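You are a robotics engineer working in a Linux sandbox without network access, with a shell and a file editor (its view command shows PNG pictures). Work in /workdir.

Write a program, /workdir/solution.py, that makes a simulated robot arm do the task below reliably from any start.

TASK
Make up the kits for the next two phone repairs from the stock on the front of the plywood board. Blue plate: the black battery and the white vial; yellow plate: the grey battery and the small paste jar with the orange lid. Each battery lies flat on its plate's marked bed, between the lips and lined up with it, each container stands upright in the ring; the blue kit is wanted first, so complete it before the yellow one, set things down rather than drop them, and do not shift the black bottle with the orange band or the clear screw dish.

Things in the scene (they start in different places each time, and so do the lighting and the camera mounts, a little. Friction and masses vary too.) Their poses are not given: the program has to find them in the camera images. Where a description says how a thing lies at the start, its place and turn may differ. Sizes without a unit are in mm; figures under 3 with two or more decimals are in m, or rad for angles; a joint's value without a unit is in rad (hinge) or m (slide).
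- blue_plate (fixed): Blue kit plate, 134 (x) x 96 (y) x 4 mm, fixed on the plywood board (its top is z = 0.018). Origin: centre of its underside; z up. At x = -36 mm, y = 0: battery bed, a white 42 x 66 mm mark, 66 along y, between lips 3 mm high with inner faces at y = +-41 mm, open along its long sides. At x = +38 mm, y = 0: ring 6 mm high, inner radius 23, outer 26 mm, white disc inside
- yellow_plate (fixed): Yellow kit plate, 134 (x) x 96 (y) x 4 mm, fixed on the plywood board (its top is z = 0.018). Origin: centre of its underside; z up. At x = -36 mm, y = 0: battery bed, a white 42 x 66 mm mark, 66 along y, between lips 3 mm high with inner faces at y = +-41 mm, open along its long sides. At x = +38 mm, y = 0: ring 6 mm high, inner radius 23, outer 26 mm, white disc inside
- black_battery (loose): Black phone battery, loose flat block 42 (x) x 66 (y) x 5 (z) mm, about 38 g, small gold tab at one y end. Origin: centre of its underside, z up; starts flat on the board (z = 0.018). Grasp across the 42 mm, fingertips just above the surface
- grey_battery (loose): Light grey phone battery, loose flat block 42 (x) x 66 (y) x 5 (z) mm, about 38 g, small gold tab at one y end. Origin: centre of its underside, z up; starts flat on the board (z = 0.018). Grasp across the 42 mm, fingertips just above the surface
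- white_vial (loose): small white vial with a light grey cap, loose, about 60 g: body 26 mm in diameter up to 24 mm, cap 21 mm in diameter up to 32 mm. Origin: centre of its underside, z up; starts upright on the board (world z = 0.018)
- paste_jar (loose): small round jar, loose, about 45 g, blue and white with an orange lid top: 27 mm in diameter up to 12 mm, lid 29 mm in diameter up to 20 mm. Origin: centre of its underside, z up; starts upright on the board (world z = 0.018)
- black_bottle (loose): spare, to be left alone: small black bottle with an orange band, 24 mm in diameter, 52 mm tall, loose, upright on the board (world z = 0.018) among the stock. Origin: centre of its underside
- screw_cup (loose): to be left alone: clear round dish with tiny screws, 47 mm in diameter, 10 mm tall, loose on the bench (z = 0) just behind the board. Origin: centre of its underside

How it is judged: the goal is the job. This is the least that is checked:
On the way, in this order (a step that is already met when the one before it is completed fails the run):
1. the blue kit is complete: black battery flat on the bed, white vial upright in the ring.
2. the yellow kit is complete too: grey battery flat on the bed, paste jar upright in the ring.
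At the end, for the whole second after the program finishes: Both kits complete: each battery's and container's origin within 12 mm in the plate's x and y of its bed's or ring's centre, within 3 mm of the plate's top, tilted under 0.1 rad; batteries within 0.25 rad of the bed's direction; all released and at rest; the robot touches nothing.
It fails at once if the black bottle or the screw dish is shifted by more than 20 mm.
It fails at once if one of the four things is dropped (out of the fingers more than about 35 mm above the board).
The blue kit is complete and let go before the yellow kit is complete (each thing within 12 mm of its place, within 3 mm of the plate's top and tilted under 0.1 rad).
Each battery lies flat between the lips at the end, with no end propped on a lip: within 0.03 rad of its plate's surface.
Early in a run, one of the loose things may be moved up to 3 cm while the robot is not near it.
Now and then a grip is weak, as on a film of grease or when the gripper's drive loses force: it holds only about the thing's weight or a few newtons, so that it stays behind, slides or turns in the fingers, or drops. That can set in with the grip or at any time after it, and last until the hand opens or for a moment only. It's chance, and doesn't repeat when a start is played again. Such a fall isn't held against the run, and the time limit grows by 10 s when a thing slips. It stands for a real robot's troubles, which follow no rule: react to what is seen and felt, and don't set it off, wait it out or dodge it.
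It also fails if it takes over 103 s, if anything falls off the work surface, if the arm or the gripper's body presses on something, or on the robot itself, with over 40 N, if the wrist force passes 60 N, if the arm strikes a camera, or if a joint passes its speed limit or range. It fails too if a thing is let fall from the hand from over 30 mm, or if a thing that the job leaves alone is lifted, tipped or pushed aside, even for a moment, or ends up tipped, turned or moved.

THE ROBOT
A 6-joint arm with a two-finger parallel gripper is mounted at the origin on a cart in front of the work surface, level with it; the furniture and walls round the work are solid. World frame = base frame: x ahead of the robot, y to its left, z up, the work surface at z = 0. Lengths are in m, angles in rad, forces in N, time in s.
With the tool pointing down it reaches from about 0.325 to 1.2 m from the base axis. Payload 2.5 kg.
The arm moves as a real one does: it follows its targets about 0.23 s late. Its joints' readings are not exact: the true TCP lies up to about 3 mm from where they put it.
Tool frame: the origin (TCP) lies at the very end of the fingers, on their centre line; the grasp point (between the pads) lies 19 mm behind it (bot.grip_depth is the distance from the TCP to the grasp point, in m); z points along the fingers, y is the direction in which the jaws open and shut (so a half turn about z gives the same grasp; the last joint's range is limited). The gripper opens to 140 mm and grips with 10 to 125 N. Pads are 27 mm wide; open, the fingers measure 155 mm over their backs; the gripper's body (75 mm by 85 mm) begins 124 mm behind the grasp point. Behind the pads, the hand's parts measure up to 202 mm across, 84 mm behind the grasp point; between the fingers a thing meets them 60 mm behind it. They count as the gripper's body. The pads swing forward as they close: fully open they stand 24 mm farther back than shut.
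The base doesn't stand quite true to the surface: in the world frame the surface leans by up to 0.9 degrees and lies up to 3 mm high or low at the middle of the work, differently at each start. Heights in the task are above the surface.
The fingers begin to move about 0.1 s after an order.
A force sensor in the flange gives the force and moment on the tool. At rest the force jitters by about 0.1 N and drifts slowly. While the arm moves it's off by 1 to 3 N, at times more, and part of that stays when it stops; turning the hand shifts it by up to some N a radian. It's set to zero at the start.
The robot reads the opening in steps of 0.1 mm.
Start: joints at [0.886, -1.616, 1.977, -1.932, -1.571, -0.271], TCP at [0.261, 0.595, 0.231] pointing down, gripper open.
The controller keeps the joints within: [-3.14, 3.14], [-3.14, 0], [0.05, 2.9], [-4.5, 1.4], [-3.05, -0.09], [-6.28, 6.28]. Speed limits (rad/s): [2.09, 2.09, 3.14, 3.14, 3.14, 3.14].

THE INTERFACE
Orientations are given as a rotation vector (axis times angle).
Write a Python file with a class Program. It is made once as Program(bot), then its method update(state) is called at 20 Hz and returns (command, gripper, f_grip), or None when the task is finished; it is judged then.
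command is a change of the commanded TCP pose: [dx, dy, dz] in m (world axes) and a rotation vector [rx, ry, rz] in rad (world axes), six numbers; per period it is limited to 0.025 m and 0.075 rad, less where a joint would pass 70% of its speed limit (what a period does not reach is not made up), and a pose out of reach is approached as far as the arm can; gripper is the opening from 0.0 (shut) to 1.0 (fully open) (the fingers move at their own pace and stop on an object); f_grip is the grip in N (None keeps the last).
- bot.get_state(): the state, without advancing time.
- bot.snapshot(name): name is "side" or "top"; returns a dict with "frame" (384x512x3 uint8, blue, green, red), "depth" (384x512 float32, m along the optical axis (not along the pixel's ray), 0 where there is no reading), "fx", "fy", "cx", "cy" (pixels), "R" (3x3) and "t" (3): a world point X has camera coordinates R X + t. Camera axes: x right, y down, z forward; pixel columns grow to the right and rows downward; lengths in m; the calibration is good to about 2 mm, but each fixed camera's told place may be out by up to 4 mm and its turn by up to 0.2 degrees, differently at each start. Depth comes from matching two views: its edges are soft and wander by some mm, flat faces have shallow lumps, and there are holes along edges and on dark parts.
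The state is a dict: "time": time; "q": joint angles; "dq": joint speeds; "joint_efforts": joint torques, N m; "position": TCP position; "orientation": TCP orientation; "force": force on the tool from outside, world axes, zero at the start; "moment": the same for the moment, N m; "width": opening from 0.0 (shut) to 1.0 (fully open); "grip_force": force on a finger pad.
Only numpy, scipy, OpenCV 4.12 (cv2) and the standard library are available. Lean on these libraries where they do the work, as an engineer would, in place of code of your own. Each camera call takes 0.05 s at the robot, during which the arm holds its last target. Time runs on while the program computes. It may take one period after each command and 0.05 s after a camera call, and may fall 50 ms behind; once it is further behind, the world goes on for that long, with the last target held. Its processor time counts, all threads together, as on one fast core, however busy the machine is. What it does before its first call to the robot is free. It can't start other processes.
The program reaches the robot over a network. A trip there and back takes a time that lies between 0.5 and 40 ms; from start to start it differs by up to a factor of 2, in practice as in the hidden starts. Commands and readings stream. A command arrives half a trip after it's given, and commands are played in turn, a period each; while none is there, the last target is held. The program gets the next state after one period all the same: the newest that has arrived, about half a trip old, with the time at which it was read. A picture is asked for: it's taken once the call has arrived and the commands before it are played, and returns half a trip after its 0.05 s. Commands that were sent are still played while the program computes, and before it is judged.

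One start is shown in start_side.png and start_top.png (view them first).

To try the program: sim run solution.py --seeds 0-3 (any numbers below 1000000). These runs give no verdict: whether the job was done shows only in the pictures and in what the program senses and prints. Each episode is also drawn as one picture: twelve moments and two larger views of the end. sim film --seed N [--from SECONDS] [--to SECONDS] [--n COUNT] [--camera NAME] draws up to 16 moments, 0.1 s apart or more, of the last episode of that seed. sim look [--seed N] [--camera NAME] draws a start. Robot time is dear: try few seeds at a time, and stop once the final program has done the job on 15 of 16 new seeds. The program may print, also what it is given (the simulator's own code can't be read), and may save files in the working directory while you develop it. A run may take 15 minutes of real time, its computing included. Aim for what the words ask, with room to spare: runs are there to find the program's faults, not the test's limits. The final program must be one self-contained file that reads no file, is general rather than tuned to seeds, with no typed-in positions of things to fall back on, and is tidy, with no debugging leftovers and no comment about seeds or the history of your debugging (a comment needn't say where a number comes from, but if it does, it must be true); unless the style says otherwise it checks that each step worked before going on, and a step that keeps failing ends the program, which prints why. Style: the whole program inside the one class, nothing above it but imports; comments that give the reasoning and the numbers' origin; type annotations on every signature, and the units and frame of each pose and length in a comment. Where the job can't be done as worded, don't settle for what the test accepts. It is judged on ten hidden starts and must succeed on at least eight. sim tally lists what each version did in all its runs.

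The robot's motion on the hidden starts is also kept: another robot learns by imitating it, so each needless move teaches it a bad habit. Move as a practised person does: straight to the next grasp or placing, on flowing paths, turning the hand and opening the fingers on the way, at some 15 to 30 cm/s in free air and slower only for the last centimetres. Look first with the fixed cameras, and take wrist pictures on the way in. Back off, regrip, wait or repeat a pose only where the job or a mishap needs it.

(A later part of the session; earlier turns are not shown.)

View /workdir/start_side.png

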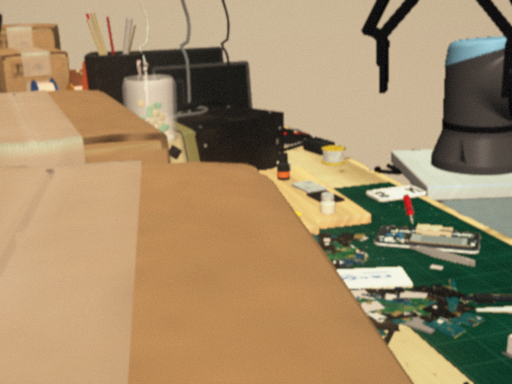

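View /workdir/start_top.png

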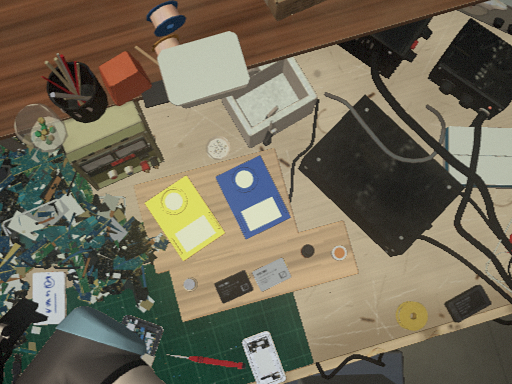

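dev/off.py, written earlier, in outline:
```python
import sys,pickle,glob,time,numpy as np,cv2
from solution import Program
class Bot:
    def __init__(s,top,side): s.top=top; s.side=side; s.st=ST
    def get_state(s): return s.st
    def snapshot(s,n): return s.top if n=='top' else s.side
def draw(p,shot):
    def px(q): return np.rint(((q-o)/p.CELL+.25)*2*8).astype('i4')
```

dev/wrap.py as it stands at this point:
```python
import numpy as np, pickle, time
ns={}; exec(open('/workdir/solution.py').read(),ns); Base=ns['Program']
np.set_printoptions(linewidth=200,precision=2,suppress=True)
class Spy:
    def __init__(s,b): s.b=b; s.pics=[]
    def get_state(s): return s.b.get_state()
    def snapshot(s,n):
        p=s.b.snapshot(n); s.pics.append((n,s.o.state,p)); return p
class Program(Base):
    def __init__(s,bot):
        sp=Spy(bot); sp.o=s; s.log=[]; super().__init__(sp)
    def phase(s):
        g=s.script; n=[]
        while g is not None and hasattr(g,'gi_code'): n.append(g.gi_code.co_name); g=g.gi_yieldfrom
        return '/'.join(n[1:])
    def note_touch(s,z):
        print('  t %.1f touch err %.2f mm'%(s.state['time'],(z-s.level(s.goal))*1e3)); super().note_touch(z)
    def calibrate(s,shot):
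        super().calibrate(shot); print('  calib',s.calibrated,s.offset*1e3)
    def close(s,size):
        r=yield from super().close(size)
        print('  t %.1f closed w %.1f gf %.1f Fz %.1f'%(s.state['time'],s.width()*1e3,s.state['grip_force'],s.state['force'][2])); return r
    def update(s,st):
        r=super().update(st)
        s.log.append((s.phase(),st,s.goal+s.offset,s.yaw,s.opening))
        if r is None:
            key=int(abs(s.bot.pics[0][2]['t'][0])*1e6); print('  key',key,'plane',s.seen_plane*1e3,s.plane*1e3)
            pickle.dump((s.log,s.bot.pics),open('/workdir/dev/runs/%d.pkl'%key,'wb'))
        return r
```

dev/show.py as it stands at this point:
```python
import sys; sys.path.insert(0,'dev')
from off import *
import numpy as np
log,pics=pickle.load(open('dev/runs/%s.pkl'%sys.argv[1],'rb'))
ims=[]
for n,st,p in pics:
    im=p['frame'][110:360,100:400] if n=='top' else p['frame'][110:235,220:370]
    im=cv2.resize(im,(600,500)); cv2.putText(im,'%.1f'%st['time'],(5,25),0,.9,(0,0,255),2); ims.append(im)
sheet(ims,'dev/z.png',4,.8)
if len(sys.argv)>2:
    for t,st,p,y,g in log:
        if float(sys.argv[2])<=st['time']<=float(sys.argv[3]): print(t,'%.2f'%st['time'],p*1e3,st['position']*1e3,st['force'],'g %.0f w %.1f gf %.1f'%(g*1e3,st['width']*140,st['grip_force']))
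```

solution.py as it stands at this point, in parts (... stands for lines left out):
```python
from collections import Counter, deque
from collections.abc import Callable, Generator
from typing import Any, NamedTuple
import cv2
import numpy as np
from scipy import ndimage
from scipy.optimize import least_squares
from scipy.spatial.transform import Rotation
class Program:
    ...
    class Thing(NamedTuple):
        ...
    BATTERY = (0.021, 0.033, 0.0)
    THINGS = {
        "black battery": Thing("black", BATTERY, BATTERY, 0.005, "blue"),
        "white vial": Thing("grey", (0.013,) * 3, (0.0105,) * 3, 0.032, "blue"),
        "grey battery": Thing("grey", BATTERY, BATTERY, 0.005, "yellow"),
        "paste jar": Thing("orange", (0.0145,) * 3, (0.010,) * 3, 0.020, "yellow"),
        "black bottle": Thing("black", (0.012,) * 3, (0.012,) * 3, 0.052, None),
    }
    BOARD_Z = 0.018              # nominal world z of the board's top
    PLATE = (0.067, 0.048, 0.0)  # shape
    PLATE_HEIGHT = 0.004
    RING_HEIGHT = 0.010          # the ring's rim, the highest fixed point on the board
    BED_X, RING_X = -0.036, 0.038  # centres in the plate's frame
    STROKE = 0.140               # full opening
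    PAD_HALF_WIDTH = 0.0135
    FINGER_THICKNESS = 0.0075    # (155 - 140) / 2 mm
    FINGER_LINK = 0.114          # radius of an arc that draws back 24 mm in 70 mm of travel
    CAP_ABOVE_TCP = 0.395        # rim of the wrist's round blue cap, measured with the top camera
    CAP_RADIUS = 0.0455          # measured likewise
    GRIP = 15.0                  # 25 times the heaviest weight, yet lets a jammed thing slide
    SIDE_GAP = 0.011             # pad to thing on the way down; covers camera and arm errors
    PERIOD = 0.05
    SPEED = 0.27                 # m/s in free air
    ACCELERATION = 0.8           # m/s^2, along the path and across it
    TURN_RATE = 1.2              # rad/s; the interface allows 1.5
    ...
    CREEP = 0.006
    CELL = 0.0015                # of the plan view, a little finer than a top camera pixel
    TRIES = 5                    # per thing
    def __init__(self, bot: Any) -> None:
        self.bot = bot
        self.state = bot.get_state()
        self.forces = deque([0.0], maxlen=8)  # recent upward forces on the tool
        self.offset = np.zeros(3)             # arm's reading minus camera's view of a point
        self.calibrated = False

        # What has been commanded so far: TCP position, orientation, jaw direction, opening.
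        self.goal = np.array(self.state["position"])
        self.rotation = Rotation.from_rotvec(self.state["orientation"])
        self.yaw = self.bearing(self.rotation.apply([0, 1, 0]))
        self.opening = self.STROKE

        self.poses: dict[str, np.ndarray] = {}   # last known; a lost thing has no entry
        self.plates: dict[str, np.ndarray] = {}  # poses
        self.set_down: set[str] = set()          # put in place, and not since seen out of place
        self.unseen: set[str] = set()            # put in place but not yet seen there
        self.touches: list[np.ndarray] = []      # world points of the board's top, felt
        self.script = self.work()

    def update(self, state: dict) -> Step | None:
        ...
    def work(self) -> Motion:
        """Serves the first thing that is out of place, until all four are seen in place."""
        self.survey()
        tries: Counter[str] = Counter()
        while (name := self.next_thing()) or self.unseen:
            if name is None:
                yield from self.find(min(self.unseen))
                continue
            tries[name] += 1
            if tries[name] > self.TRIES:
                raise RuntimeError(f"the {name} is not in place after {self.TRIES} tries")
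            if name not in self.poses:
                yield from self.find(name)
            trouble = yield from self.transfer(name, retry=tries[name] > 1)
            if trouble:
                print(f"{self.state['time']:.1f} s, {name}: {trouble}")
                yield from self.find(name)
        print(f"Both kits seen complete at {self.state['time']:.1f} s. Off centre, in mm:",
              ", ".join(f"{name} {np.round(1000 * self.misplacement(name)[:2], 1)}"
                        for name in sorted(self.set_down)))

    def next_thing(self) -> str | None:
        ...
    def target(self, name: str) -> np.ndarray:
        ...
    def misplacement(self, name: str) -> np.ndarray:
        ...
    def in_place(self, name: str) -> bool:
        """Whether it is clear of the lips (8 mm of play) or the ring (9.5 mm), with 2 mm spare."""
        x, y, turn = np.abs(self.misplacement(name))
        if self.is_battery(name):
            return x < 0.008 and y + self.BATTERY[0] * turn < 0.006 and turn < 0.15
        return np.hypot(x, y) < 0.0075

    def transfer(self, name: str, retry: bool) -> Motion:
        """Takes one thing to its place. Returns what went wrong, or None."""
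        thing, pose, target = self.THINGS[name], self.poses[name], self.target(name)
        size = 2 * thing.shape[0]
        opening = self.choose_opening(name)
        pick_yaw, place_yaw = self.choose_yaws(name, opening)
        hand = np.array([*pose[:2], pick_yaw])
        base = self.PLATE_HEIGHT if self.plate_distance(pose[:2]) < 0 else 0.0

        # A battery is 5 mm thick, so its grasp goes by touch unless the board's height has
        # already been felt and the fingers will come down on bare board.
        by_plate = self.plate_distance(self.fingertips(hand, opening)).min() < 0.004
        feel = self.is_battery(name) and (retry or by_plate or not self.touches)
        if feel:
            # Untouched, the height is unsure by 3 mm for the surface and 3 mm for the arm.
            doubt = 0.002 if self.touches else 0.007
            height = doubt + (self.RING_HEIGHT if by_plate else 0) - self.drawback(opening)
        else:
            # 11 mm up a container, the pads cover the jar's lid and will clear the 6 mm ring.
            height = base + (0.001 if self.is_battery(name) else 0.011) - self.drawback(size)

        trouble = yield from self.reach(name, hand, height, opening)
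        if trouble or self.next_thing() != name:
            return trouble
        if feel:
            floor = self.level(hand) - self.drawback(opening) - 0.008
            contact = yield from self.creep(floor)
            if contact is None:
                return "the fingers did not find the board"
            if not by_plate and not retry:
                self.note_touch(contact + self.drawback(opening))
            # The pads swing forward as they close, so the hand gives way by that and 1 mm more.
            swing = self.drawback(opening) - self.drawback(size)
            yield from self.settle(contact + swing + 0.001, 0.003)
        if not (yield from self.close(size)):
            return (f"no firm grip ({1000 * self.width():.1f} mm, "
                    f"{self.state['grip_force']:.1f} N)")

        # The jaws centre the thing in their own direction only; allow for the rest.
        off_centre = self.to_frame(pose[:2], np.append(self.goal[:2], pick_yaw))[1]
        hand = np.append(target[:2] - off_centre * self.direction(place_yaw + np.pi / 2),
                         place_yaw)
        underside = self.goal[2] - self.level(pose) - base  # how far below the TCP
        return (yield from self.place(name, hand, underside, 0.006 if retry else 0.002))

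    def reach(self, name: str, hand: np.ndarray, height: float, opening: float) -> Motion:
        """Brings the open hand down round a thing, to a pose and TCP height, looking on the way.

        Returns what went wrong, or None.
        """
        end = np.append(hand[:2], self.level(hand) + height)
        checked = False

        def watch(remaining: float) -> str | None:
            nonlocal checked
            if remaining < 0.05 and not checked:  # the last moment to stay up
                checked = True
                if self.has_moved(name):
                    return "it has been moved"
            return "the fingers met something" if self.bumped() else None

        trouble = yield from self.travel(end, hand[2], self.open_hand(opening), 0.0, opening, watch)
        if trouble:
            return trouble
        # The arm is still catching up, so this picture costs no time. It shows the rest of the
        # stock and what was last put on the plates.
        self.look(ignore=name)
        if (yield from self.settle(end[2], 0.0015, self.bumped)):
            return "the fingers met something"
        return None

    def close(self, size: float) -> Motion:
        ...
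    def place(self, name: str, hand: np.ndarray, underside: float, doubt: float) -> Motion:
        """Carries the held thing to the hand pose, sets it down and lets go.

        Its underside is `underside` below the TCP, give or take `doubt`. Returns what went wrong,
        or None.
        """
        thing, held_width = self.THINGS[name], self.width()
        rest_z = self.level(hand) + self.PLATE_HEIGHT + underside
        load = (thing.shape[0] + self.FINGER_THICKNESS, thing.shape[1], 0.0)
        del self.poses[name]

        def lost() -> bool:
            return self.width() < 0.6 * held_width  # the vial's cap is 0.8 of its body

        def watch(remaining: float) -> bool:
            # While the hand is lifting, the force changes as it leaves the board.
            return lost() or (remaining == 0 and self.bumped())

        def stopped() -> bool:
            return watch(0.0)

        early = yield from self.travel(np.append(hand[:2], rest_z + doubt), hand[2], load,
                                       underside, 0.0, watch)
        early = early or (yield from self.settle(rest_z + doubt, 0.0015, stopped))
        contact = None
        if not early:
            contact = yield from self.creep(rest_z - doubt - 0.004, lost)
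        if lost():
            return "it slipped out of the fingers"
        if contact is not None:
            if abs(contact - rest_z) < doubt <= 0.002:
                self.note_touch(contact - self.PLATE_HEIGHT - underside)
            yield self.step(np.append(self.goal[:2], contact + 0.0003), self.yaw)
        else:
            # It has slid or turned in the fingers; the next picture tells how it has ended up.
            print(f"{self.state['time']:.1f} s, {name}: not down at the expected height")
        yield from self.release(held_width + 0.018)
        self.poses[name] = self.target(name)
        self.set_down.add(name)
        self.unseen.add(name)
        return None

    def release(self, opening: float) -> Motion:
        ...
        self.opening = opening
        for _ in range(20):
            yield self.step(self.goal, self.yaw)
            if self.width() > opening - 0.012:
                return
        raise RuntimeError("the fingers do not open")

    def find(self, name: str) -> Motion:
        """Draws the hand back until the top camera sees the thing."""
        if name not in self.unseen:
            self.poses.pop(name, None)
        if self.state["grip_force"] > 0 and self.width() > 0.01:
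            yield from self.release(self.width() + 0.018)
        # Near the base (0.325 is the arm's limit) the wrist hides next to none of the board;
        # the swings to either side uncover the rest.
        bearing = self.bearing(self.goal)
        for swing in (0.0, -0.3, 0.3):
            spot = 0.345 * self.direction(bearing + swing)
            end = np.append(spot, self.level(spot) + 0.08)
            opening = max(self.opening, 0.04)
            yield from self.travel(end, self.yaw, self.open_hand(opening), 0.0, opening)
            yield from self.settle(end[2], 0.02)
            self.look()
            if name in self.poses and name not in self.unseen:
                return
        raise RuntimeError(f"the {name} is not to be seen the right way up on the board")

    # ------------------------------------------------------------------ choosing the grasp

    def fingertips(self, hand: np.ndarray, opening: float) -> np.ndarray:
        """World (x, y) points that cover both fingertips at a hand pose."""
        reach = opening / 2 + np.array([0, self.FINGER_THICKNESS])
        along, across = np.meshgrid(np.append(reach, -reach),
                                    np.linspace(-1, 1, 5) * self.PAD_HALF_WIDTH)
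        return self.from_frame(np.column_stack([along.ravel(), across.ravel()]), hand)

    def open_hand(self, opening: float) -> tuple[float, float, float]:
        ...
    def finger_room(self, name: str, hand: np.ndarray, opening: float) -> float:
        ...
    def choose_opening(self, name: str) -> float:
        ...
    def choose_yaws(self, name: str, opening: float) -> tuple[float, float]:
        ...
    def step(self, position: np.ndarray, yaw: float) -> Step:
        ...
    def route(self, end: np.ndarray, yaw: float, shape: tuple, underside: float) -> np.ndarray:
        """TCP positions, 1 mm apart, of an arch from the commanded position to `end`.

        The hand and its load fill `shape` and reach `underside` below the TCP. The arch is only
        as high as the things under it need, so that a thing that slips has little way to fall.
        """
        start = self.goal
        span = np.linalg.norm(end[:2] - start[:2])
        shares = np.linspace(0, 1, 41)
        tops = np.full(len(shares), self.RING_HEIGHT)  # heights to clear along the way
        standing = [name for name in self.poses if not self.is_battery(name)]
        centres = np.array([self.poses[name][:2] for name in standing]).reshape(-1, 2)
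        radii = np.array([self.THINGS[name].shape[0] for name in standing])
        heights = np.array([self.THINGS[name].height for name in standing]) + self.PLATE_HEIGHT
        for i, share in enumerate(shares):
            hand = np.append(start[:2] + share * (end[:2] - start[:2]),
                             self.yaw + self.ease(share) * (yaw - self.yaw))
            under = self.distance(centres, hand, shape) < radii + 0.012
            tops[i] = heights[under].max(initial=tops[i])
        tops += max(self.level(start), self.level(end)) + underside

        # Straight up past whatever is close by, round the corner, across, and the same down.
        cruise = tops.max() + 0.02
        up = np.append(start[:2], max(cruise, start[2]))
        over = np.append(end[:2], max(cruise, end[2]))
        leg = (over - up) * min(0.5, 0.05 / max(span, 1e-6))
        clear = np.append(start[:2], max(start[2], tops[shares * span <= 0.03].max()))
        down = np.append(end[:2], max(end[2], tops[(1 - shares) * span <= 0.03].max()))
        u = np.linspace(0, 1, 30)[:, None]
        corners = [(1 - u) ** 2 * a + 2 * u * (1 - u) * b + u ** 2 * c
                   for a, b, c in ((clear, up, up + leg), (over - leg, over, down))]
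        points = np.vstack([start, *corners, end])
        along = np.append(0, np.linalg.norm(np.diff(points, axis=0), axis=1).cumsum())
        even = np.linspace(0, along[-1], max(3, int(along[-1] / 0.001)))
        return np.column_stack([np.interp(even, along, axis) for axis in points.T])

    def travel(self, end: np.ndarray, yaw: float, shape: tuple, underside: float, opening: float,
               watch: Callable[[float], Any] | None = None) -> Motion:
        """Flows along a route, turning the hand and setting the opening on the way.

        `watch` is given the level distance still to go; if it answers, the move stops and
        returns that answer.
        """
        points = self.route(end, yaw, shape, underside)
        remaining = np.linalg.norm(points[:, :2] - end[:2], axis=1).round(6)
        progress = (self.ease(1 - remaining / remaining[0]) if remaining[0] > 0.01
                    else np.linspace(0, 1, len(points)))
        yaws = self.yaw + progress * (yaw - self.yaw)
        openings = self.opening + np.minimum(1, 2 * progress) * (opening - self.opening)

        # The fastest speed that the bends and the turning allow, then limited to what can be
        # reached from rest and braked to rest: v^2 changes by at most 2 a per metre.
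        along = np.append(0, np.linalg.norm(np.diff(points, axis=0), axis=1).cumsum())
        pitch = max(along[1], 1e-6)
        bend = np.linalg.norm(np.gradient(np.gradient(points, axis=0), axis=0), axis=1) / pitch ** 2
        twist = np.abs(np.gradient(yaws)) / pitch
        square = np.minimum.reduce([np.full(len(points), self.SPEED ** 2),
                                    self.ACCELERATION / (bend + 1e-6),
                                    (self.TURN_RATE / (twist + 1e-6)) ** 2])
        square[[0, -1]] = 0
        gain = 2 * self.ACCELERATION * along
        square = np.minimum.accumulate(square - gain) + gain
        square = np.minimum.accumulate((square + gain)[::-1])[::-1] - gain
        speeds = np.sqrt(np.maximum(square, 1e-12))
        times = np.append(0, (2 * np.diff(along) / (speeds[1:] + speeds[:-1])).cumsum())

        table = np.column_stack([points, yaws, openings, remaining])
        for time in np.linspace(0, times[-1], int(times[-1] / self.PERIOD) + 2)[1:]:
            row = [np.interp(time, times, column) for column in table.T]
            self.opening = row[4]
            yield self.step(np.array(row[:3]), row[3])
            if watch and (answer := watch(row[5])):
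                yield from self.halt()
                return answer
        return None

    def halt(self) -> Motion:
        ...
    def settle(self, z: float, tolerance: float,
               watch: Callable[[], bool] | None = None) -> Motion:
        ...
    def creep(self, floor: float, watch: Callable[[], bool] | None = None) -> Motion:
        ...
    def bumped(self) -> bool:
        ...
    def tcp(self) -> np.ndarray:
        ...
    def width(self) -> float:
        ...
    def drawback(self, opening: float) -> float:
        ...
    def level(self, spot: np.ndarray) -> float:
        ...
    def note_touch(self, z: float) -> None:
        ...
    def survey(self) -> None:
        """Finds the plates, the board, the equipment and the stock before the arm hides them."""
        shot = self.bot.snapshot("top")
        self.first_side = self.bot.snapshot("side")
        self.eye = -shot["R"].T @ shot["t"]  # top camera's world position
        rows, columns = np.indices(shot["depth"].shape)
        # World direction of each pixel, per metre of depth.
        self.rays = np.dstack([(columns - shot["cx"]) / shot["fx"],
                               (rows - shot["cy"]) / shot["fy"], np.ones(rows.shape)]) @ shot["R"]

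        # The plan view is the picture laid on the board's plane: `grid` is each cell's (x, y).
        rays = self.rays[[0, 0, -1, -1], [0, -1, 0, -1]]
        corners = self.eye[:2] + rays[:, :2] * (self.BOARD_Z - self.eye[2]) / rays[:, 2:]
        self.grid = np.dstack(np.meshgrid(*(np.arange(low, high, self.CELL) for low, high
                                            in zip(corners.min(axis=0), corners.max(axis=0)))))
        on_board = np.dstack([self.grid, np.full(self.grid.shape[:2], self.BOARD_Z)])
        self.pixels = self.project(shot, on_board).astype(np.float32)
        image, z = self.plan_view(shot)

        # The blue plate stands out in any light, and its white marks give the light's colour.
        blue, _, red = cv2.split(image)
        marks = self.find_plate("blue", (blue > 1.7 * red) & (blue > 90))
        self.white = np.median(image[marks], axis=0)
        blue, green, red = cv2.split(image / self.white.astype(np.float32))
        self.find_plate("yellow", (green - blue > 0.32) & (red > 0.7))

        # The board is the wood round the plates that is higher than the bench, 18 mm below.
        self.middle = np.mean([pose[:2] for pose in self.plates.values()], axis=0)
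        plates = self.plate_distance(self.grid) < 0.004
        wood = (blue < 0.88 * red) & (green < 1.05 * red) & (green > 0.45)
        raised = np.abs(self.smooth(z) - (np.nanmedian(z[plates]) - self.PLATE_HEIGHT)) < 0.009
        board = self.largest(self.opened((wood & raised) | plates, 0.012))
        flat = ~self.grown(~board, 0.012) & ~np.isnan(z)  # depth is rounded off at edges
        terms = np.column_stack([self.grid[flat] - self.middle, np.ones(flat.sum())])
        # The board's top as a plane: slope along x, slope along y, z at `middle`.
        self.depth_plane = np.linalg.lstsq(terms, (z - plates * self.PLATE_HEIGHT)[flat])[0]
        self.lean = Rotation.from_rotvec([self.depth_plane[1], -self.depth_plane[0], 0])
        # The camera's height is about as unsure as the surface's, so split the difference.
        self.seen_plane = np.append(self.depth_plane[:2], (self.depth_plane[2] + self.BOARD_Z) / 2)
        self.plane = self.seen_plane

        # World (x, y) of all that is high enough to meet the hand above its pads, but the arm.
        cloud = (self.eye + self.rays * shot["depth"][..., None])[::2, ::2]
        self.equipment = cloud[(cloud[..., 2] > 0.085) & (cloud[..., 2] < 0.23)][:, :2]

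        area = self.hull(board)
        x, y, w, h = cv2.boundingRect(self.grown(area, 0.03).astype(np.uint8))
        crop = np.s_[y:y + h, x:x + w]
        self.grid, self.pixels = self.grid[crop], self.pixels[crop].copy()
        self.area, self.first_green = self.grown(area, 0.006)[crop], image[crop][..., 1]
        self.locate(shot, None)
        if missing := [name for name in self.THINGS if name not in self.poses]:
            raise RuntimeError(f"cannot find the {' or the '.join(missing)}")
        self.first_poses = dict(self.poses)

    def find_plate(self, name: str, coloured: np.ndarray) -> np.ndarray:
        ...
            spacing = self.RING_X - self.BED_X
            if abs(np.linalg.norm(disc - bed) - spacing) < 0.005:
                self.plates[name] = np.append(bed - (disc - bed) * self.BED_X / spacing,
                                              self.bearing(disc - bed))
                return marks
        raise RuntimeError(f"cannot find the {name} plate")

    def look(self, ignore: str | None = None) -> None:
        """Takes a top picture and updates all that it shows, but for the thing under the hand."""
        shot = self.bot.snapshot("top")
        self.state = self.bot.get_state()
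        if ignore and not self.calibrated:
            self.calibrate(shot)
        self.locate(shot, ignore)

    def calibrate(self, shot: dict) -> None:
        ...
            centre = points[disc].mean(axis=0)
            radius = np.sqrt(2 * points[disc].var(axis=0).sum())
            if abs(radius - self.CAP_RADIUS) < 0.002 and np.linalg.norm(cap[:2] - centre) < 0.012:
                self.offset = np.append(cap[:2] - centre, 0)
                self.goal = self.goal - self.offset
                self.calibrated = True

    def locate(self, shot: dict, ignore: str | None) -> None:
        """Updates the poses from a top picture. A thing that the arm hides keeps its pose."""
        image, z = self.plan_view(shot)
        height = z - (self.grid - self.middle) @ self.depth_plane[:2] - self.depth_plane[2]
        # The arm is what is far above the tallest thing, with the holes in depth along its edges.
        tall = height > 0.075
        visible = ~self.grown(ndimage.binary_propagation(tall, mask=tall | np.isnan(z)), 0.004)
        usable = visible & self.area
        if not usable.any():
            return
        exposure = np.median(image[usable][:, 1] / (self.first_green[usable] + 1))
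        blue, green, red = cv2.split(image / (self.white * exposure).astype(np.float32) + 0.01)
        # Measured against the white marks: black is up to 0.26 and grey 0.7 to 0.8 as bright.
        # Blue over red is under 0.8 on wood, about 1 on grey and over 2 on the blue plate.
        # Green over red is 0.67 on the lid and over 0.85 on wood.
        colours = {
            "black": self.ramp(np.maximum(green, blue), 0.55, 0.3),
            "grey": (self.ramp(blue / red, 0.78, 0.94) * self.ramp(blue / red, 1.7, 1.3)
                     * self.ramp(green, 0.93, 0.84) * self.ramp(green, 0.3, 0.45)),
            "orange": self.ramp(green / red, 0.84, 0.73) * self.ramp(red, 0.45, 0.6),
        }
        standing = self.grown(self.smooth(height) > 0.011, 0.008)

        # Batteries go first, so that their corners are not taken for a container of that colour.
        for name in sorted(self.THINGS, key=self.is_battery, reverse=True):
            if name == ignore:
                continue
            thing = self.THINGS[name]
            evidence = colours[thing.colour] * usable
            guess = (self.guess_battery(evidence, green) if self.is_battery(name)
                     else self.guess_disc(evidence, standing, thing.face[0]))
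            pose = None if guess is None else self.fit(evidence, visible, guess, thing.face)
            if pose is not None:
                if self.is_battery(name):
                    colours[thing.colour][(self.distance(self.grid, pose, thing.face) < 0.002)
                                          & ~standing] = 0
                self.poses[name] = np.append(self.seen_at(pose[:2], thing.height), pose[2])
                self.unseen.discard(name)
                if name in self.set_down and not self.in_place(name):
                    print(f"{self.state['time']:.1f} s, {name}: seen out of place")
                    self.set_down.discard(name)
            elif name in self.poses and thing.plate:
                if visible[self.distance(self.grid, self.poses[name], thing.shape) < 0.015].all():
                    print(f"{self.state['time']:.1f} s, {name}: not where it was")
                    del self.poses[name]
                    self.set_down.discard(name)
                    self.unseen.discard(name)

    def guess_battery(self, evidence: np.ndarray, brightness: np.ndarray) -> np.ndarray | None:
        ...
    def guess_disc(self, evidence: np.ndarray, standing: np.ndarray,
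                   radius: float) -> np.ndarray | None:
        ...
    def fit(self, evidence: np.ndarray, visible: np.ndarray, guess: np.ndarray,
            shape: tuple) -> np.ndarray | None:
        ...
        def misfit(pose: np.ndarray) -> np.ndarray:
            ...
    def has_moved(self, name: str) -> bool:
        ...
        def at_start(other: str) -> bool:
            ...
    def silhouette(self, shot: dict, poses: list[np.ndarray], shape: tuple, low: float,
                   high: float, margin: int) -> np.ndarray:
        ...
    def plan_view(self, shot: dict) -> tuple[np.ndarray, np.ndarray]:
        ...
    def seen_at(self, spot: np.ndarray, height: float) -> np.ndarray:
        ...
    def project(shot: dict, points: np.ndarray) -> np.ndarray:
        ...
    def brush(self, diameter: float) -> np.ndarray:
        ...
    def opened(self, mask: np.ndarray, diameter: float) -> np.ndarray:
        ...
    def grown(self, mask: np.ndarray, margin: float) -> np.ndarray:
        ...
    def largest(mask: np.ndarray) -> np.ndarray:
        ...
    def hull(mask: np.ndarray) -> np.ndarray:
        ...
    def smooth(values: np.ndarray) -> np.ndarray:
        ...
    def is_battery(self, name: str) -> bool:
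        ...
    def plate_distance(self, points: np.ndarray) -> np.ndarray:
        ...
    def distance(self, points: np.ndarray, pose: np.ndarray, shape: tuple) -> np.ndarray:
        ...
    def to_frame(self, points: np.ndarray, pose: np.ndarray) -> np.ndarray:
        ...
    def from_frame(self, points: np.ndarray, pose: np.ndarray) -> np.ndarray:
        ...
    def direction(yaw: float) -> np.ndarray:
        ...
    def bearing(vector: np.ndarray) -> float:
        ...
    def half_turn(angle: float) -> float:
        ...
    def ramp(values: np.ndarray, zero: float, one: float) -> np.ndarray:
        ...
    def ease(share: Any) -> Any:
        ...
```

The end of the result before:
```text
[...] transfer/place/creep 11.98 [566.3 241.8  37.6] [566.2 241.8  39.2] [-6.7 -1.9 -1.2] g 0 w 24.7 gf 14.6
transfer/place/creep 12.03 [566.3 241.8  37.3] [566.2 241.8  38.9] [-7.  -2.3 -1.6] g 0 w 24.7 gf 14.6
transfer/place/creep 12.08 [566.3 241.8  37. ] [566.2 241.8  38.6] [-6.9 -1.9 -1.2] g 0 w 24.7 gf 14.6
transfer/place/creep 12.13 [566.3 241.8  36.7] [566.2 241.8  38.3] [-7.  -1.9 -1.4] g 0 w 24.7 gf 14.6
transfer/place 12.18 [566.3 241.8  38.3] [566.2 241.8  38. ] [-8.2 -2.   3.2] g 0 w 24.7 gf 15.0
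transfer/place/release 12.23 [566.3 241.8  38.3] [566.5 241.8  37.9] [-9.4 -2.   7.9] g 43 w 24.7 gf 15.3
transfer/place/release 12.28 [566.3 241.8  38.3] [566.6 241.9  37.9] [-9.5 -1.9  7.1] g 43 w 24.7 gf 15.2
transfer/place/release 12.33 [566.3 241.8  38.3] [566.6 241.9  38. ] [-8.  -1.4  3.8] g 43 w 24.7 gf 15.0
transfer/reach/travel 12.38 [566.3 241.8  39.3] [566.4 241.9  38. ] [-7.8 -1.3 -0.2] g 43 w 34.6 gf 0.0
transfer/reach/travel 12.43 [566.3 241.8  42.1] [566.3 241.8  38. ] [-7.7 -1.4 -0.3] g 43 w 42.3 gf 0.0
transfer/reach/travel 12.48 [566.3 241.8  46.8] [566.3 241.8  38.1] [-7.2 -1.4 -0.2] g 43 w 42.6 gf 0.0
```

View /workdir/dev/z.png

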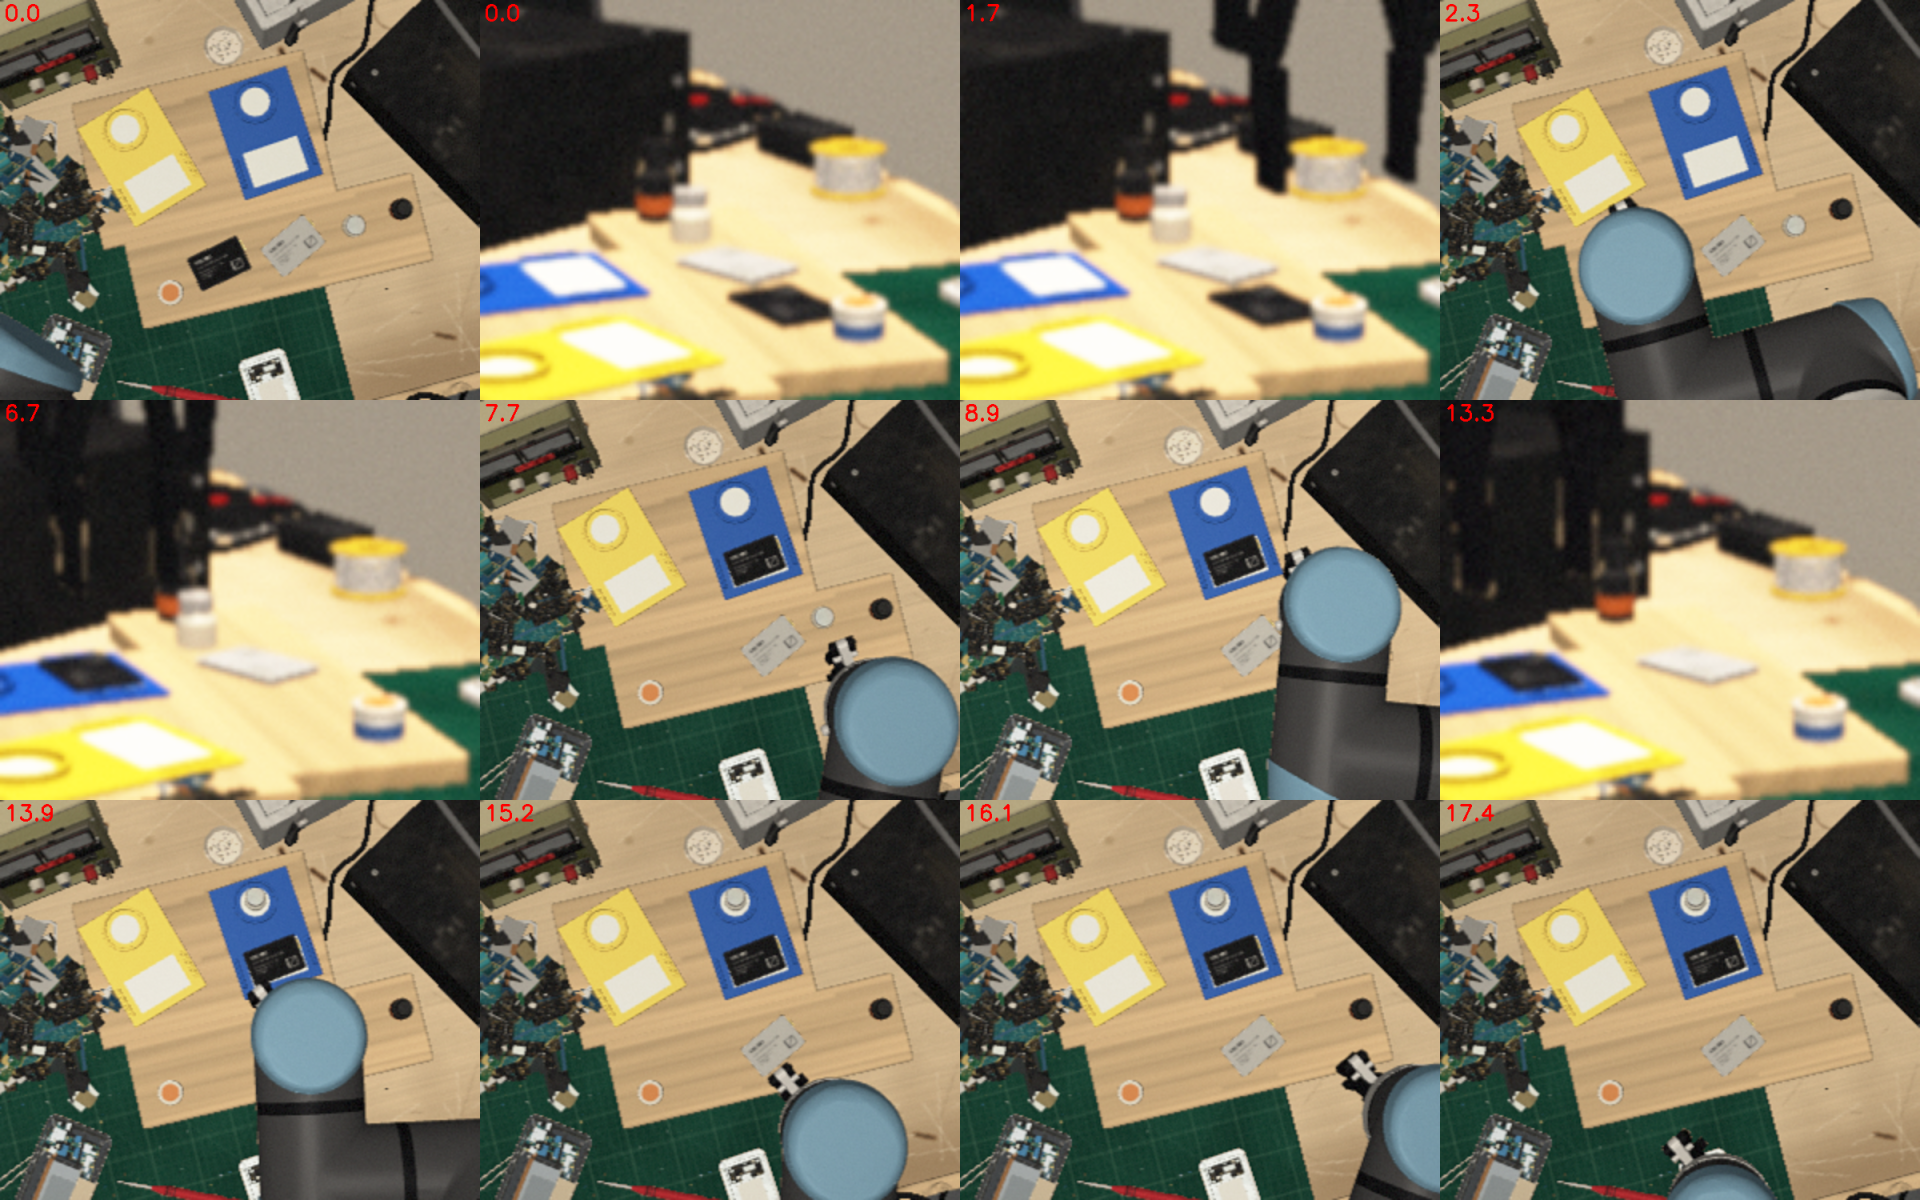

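```bash
cd /workdir; cat > dev/v9.py <<'E'
import sys; sys.path.insert(0,'dev')
from off import *
np.set_printoptions(precision=2)
log,pics=pickle.load(open('dev/runs/236107.pkl','rb'))
b=Bot(pics[0][2],pics[1][2]); p=Program(b); p.survey()
ims=[]
for k in(5,8,9):
    im,z=p.plan_view(pics[k][2]); t=p.target('white vial'); j,i=((t[:2]-p.grid[0,0])/p.CELL).astype(int)
    ex=np.median(im[p.area][:,1]/(p.first_green[p.area]+1)); f=im/(p.white*ex)
    print(ex,p.white); print(f[i,j-12:j+13,1]); print(f[i,j-12:j+13,0]/f[i,j-12:j+13,2])
    ims.append(cv2.resize(im[i-25:i+25,j-25:j+25].astype('u1'),(500,500),interpolation=0))
st=pics[4][1]; p.poses['black battery']=p.target('black battery'); print(st['position'],pics[4][1]['time'])
for t,s,g,y,o in log:
    if 6.5<s['time']<6.95: print(t,s['time'],s['position']*1e3,g*1e3,y,p.bearing(__import__('scipy').spatial.transform.Rotation.from_rotvec(s['orientation']).apply([0,1,0])))
sh=pics[4][2]; im=sh['frame'].copy()
th=p.THINGS['white vial']; r=p.silhouette(sh,[p.poses['white vial']],th.shape,0,th.height,3)
h=p.silhouette(sh,[np.r_[st['position'][:2],.45]],p.open_hand(.05),st['position'][2]-.023,.25,7)
ch=cv2.blur(sh['frame'].astype('f4')-pics[1][2]['frame'],(3,3))
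im[(abs(ch[...,1])>45)|(abs(ch[...,0]-ch[...,2])>24)]=(255,0,255)
for m,c in((r,(0,255,0)),(h,(255,0,0))): cv2.drawContours(im,cv2.findContours(m.astype('u1'),0,1)[0],-1,c)
ims.append(cv2.resize(im[120:220,230:330],(500,500),interpolation=0))
cv2.imwrite('dev/z.png',np.hstack(ims))
E
python3 dev/v9.py
```

View /workdir/dev/z.png

```text
1.0155336 [206.41 222.1  225.71]
[0.44 0.6  0.88 1.01 1.01 1.   1.   1.   1.   0.99 0.99 0.99 0.99 0.99 0.99 0.99 0.99 1.   0.99 0.99 1.   1.   1.01 1.02 0.77]
[2.87 1.71 1.12 0.99 1.   1.01 1.01 1.01 1.   1.   1.01 1.01 1.01 1.01 1.01 1.01 1.01 1.02 1.01 1.01 1.   1.   1.   0.99 1.31]
1.0357958 [206.41 222.1  225.71]
[0.45 0.61 0.89 1.01 1.01 0.93 0.76 0.59 0.82 0.6  0.67 0.84 0.91 0.9  0.9  0.89 0.88 0.86 0.88 0.88 0.87 0.87 0.88 0.9  0.57]
[2.86 1.71 1.12 1.   1.01 1.   0.96 0.93 0.94 0.95 0.99 1.01 1.03 1.03 1.02 1.01 1.01 1.01 1.01 1.01 1.   0.99 0.97 0.97 1.34]
1.0050033 [206.41 222.1  225.71]
[0.43 0.6  0.89 1.02 1.02 0.94 0.77 0.57 0.81 0.59 0.67 0.85 0.91 0.9  0.9  0.89 0.89 0.88 0.88 0.88 0.88 0.88 0.87 0.91 0.57]
[2.95 1.72 1.13 0.99 0.99 0.98 0.96 0.94 0.95 0.95 0.98 1.01 1.03 1.03 1.02 1.02 1.02 1.01 1.   1.   1.   0.99 0.97 0.97 1.35]
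[0.48 0.19 0.07] 6.7167
transfer/reach/travel 6.5167 [491.68 213.45  54.11] [470.7  188.07  78.06] 0.33197689741252334 0.33204743392855063
transfer/reach/travel 6.5667 [489.19 210.17  59.66] [463.92 179.74  78.59] 0.33197689741252334 0.3320508859518103
transfer/reach/travel 6.6167 [485.92 205.96  64.59] [456.06 170.08  78.59] 0.33197689741252334 0.33205302844568485
transfer/reach/travel 6.6667 [481.77 200.82  68.62] [447.82 159.94  78.41] 0.33197689741252334 0.3321135479391645
transfer/reach/travel/halt 6.7167 [476.98 194.66  71.86] [447.82 159.94  78.41] 0.33197689741252334 0.3321100923528132
find/travel 6.8167 [465.53 180.38  75.83] [446.9  159.61  78.58] 0.33197689741252334 0.3321358832790957
find/travel 6.8667 [460.55 174.5   76.8 ] [444.22 158.64  79.08] 0.33197689741252334 0.3320610795870469
find/travel 6.9167 [456.68 170.05  77.42] [439.73 157.02  79.92] 0.33197689741252334 0.3318631360134996
```

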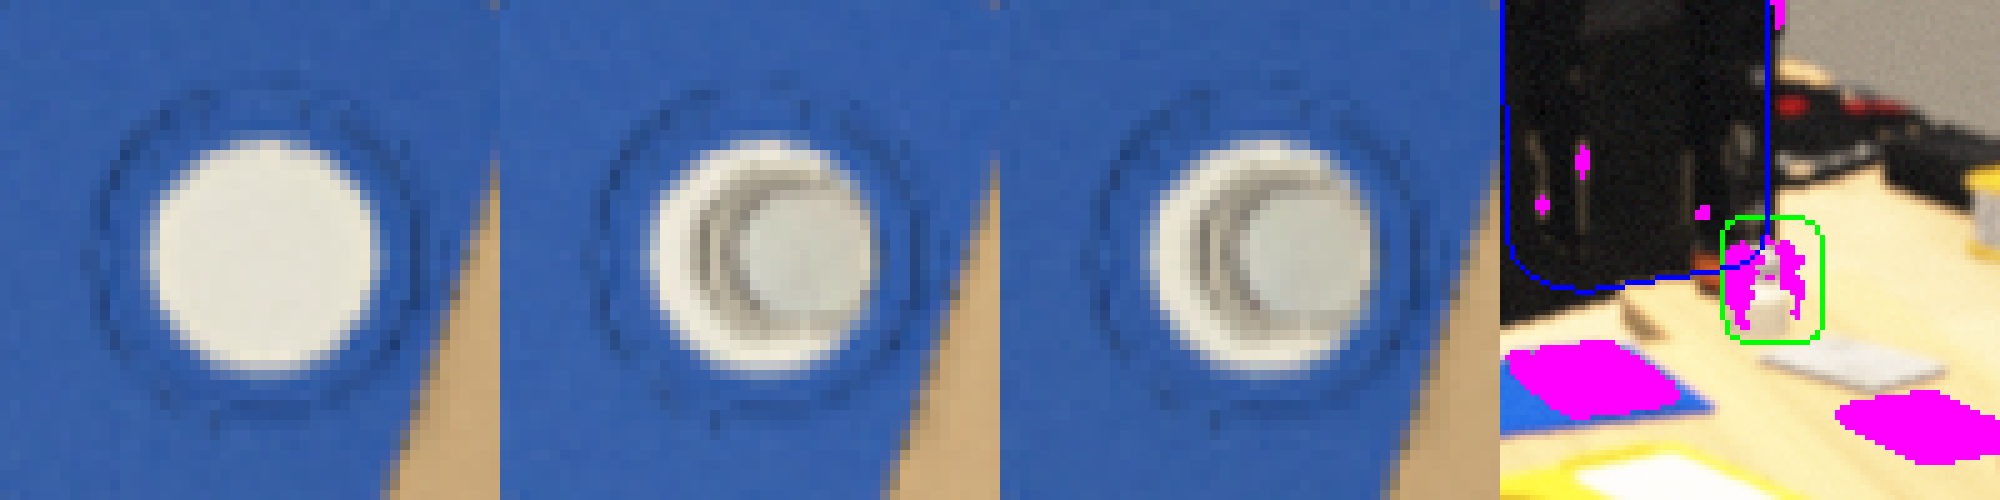

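```bash
cd /workdir; python3 - <<'E'
s=open('solution.py').read()
def rep(a,b):
    global s
    assert s.count(a)==1,(a,s.count(a)); s=s.replace(a,b)
# marks reference
rep('''        marks = self.find_plate("blue", (blue > 1.7 * red) & (blue > 90))
        self.white = np.median(image[marks], axis=0)
        blue, green, red = cv2.split(image / self.white.astype(np.float32))
        self.find_plate("yellow", (green - blue > 0.32) & (red > 0.7))
''','''        marks = self.find_plate("blue", (blue > 1.7 * red) & (blue > 90))
        self.white = np.median(image[marks], axis=0)
        blue, green, red = cv2.split(image / self.white)
        marks |= self.find_plate("yellow", (green - blue > 0.32) & (red > 0.7))
''')
rep('''        self.area, self.first_green = self.grown(area, 0.006)[crop], image[crop][..., 1]
''','''        self.area, self.marks = self.grown(area, 0.006)[crop], self.grown(marks, 0.003)[crop]
        self.first_green = green[crop] + 0.01
''')
a=s.index("        exposure = np.median("); b=s.index("        # Batteries go first")
s=s[:a]+'''        image = image / self.white + 0.01
        exposure = np.median((image[..., 1] / self.first_green)[usable])
        blue, green, red = cv2.split(image / exposure)
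        relief = self.smooth(height)
        standing = self.grown(relief > 0.011, 0.008)
        # Grey can be 0.9 as bright as a white mark, so over the marks it has to be darker than
        # the same spot was at the start, or else as high as the vial.
        covered = np.maximum(self.ramp(green / self.first_green, 0.97, 0.92),
                             self.ramp(relief, 0.022, 0.028))
        # Measured against the white marks, black is up to 0.26 as bright. Blue over red is under
        # 0.8 on wood, about 1 on grey and over 2 on the blue plate. Green over red is 0.67 on the
        # jar's lid and over 0.85 on wood.
        colours = {
            "black": self.ramp(np.maximum(green, blue), 0.55, 0.3),
            "grey": (self.ramp(blue / red, 0.78, 0.94) * self.ramp(blue / red, 1.7, 1.3)
                     * self.ramp(green, 0.3, 0.45) * np.where(self.marks, covered, 1)),
            "orange": self.ramp(green / red, 0.84, 0.73) * self.ramp(red, 0.45, 0.6),
        }

'''+s[b:]
# retry semantics
rep("trouble = yield from self.transfer(name, retry=tries[name] > 1)","trouble = yield from self.transfer(name)")
rep("def transfer(self, name: str, retry: bool)","def transfer(self, name: str)")
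rep('''        size = 2 * thing.shape[0]
        opening = self.choose''','''        size, retry = 2 * thing.shape[0], name in self.handled
        opening = self.choose''')
rep('''            return trouble
        if feel:''','''            return trouble
        self.handled.add(name)
        if feel:''')
rep('''        self.set_down: set[str] = set() ''','''        self.handled: set[str] = set()           # may no longer lie flat on the board
        self.set_down: set[str] = set() ''')
# find
a=s.index("    def find(self"); b=s.index("    # ------------------------------------------------------------------ choosing")
s=s[:a]+'''    def find(self, name: str) -> Motion:
        """Draws the hand back until the top camera sees the thing."""
        if self.state["grip_force"] > 0 and self.width() > 0.01:
            yield from self.release(self.width() + 0.018)
        # The wrist and knuckles hide the board up to about 0.12 m round the hand, and the arm
        # hides what lies towards the base. So go 0.15 m towards the base from where the thing
        # should be, and sideways for what the arm's inner limit (0.325) leaves of that.
        near = self.poses.get(name, self.tcp())[:2]
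        bearing, distance = self.bearing(near), np.linalg.norm(near)
        inner = 0.345
        radius = max(inner, distance - 0.15)
        swing = np.copysign(np.sqrt(max(0, 0.13 ** 2 - (distance - radius) ** 2)) / distance,
                            self.bearing(self.goal) - bearing)
        opening = max(self.opening, 0.04)
        for radius, swing in ((radius, swing), (inner, 0.35), (inner, -0.35)):
            spot = radius * self.direction(bearing + swing)
            end = np.append(spot, self.level(spot) + 0.08)
            yield from self.travel(end, self.yaw, self.open_hand(opening), 0.0, opening)
            yield from self.settle(end[2], 0.015)
            if name in self.look():
                return
        raise RuntimeError(f"the {name} is not to be seen the right way up on the board")

'''+s[b:]
rep('''    def look(self, ignore: str | None = None) -> None:
        """Takes a top picture and updates all that it shows, but for the thing under the hand."""''','''    def look(self, ignore: str | None = None) -> set[str]:
        """Takes a top picture and returns the things seen, but for the one under the hand."""''')
rep("        self.locate(shot, ignore)\n","        return self.locate(shot, ignore)\n")
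rep('''    def locate(self, shot: dict, ignore: str | None) -> None:
        """Updates the poses from a top picture. A thing that the arm hides keeps its pose."""''','''    def locate(self, shot: dict, ignore: str | None) -> set[str]:
        """Updates the poses from a top picture and returns the things seen in it.

        A thing that the arm hides keeps its pose.
        """''')
rep('''        if not usable.any():
            return
''','''        seen: set[str] = set()
        if not usable.any():
            return seen
''')
rep('''                self.unseen.discard(name)
                if name in self.set_down and''','''                seen.add(name)
                self.unseen.discard(name)
                if name in self.set_down and''')
rep('''                    self.unseen.discard(name)

    def guess_battery''','''                    self.unseen.discard(name)
        return seen

    def guess_battery''')
# route
rep('''        cruise = tops.max() + 0.02
''','''        # The lagging arm cuts corners, so it is over its goal well before it gets down to it.
        cruise = tops.max() + 0.02
''')
rep("max(end[2], tops[(1 - shares) * span <= 0.03].max()))","max(end[2], tops[(1 - shares) * span <= 0.03].max() + 0.008))")
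rep('''        square = np.minimum.reduce([np.full(len(points), self.SPEED ** 2),
''','''        landing = 0.03 + 4 * (along[-1] - along)  # 7 cm/s at 1 cm from the end
        square = np.minimum.reduce([np.minimum(self.SPEED, landing) ** 2,
''')
open('solution.py','w').write(s)
E
cat > dev/replay.py <<'E'
import sys; sys.path.insert(0,'dev')
from off import *
np.set_printoptions(precision=1)
class P(Program):
    def guess_disc(s,ev,st,r):
        away = s.CELL * np.hypot(*np.mgrid[-14:15, -14:15])
        i, b = away < r, (away > r + 0.003) & (away < r + 0.008)
        s.sc.append((st * cv2.filter2D(ev, -1, i / i.sum() - b / b.sum())).max()); return super().guess_disc(ev,st,r)
for key in sys.argv[1:]:
    log,pics=pickle.load(open('dev/runs/%s.pkl'%key,'rb'))
    b=Bot(pics[0][2],pics[1][2]); p=P(b); p.sc=[]; p.survey(); print(key)
    for n,st,sh in pics:
        if n!='top': continue
        p.poses={}; p.sc=[]; p.locate(sh,None)
        print('%5.1f'%st['time'],np.round(np.array(p.sc)*100),*['%s%s'%(k[:7],('@' if p.THINGS[k].plate and p.in_place(k) else '')+str((p.misplacement(k) if p.THINGS[k].plate and p.in_place(k) else q-p.first_poses[k])[:2]*1e3)) for k,q in p.poses.items()])
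E
python3 dev/replay.py 236107 227166; sim run dev/wrap.py --seeds 2-5 | grep -v drawn
```

```text
236107
  0.0 [ 99.  95. 100.] black b[0. 0.] grey ba[0. 0.] white v[0. 0.] paste j[0. 0.] black b[0. 0.]
  2.3 [ 99.   5. 100.] grey ba[0. 0.] white v[ 0.  -0.1] black b[0. 0.]
  7.7 [ 99.  95. 100.] black b@[2.1 0.7] grey ba[ 0. -0.] white v[ 9.4 13. ] paste j[-0.  0.] black b[0. 0.]
  8.9 [45. 93. 27.] black b@[2.1 0.7] paste j[-0.  0.]
 13.9 [ 81.  94. 100.] white v@[-0.5 -0.4] paste j[ 0. -0.] black b[0. 0.]
 15.2 [ 82.  95. 100.] black b@[2.1 0.7] white v@[-0.5 -0.4] paste j[-0.  0.] black b[0. 0.]
 16.1 [ 82.  95. 100.] black b@[2.1 0.7] grey ba[0. 0.] white v@[-0.5 -0.4] paste j[0. 0.] black b[0. 0.]
 17.4 [ 82.  95. 100.] black b@[2.1 0.7] grey ba[0. 0.] white v@[-0.5 -0.4] paste j[-0.  0.] black b[-0.  0.]
227166
  0.0 [96. 85. 99.] black b[0. 0.] grey ba[0. 0.] white v[0. 0.] paste j[0. 0.] black b[0. 0.]
  2.6 [96. 85. 99.] white v[-0.  0.] black b[0. 0.]
  8.4 [20. 84. 99.] black b@[1.8 0.1] grey ba[-0. -0.] paste j[-0. -0.] black b[ 0. -0.]
 13.5 [75. 85. 62.] white v@[-1.1 -1.7] paste j[-0. -0.] black b[109.8  -9.9]
 17.4 [74.  0. 99.] black b@[1.8 0.1] grey ba@[1.1 0.2] white v@[-1.1 -1.7] black b[0. 0.]
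 22.0 [76. 85. 99.] black b@[1.8 0.1] grey ba@[1.2 0.2] white v@[-1.1 -1.7] paste j@[2. 0.] black b[0. 0.]
seed 2: ran (44.58 s, 0.39 s of it while the program computed)
  peaks (forces smoothed over 0.04 s; joint_speed as a share of its limit): {'wrist_N': 30.15, 'joint_speed': 0.5}
  printed:
    1.7 s, black battery: it has been moved
      calib True [-0.89 -0.62  0.  ]
      t 5.8 touch err 0.43 mm
      t 6.3 closed w 40.9 gf 14.8 Fz -0.5
      t 8.9 touch err 0.20 mm
      t 11.3 closed w 24.7 gf 14.5 Fz 5.4
      t 13.5 touch err 0.30 mm
      t 16.1 closed w 41.0 gf 14.5 Fz 5.9
    16.5 s, grey battery: it slipped out of the fingers
      t 20.4 closed w 40.9 gf 14.8 Fz -1.5
    25.9 s, white vial: seen out of place
      t 30.0 closed w 0.0 gf 0.0 Fz 0.7
    30.0 s, white vial: no firm grip (0.0 mm, 0.0 N)
      t 33.8 closed w 24.7 gf 14.6 Fz 3.7
      t 38.7 closed w 27.1 gf 15.3 Fz 3.7
      t 41.7 touch err -0.44 mm
    Both kits seen complete at 43.2 s. Off centre, in mm: black battery [4.1 1. ], grey battery [3.2 0.5], paste jar [4.5 1.4], white vial [ 0.8 -0.5]
      key 239519 plane [ 3.6  15.08 20.09] [ 4.62 13.28 20.63]
seed 3: ran (33.25 s, 0.26 s of it while the program computed)
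  peaks (forces smoothed over 0.04 s; joint_speed as a share of its limit): {'wrist_N': 24.02, 'joint_speed': 0.42}
  printed:
      calib True [0.71 1.87 0.  ]
      t 4.4 touch err -2.01 mm
      t 4.9 closed w 40.9 gf 14.8 Fz -1.0
      t 6.8 touch err 0.62 mm
      t 10.1 closed w 24.6 gf 14.5 Fz 4.4
      t 15.7 closed w 40.9 gf 14.5 Fz 5.1
      t 17.6 touch err 0.42 mm
      t 20.1 closed w 27.1 gf 15.4 Fz 3.2
      t 22.8 touch err -1.08 mm
    24.3 s, white vial: not where it was
      t 28.0 closed w 24.7 gf 14.5 Fz 2.2
    Both kits seen complete at 31.9 s. Off centre, in mm: black battery [0.9 0.1], grey battery [0.6 0.2], paste jar [1.7 0.4], white vial [-0.6 -0.8]
      key 232685 plane [16.47 -2.88 20.21] [15.88 -2.25 18.48]
seed 4: ran (34.16 s, 0.31 s of it while the program computed)
  peaks (forces smoothed over 0.04 s; joint_speed as a share of its limit): {'wrist_N': 18.16, 'joint_speed': 0.46}
  printed:
      calib True [ 3.21 -3.76  0.  ]
      t 3.3 touch err 4.74 mm
      t 3.8 closed w 40.9 gf 14.8 Fz 0.2
      t 6.0 touch err 0.61 mm
      t 8.4 closed w 24.7 gf 14.5 Fz 4.0
      t 10.6 touch err 0.33 mm
      t 13.4 closed w 41.0 gf 14.6 Fz 5.8
      t 15.7 touch err 0.03 mm
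      t 17.9 closed w 27.1 gf 15.3 Fz 3.7
      t 20.1 touch err 0.36 mm
    21.9 s, white vial: seen out of place
      t 25.1 closed w 0.0 gf 0.0 Fz 0.2
    25.1 s, white vial: no firm grip (0.0 mm, 0.0 N)
      t 28.9 closed w 24.7 gf 14.5 Fz 3.9
    Both kits seen complete at 32.8 s. Off centre, in mm: black battery [ 1.7 -0.1], grey battery [1.1 0. ], paste jar [2.3 0. ], white vial [2.2 0.7]
      key 233542 plane [-9.05  2.84 17.87] [-6.28  3.25 23.13]
seed 5: ran (24.55 s, 0.23 s of it while the program computed)
  peaks (forces smoothed over 0.04 s; joint_speed as a share of its limit): {'wrist_N': 27.34, 'joint_speed': 0.44}
  printed:
      calib True [ 1.23 -1.59  0.  ]
      t 3.8 touch err 3.93 mm
      t 4.3 closed w 40.9 gf 14.8 Fz -0.3
      t 6.7 touch err 0.03 mm
      t 9.0 closed w 24.7 gf 14.5 Fz 4.4
      t 11.2 touch err -0.02 mm
      t 13.7 closed w 41.0 gf 14.6 Fz 4.2
      t 15.9 touch err -0.17 mm
      t 18.7 closed w 27.1 gf 15.3 Fz 3.8
      t 21.6 touch err 0.16 mm
    Both kits seen complete at 23.2 s. Off centre, in mm: black battery [2.4 0.6], grey battery [ 1.3 -0. ], paste jar [ 2.5 -0.7], white vial [2.4 0. ]
      key 232186 plane [ 5.9  13.49 16.82] [ 5.55 13.39 20.63]
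4 run
```

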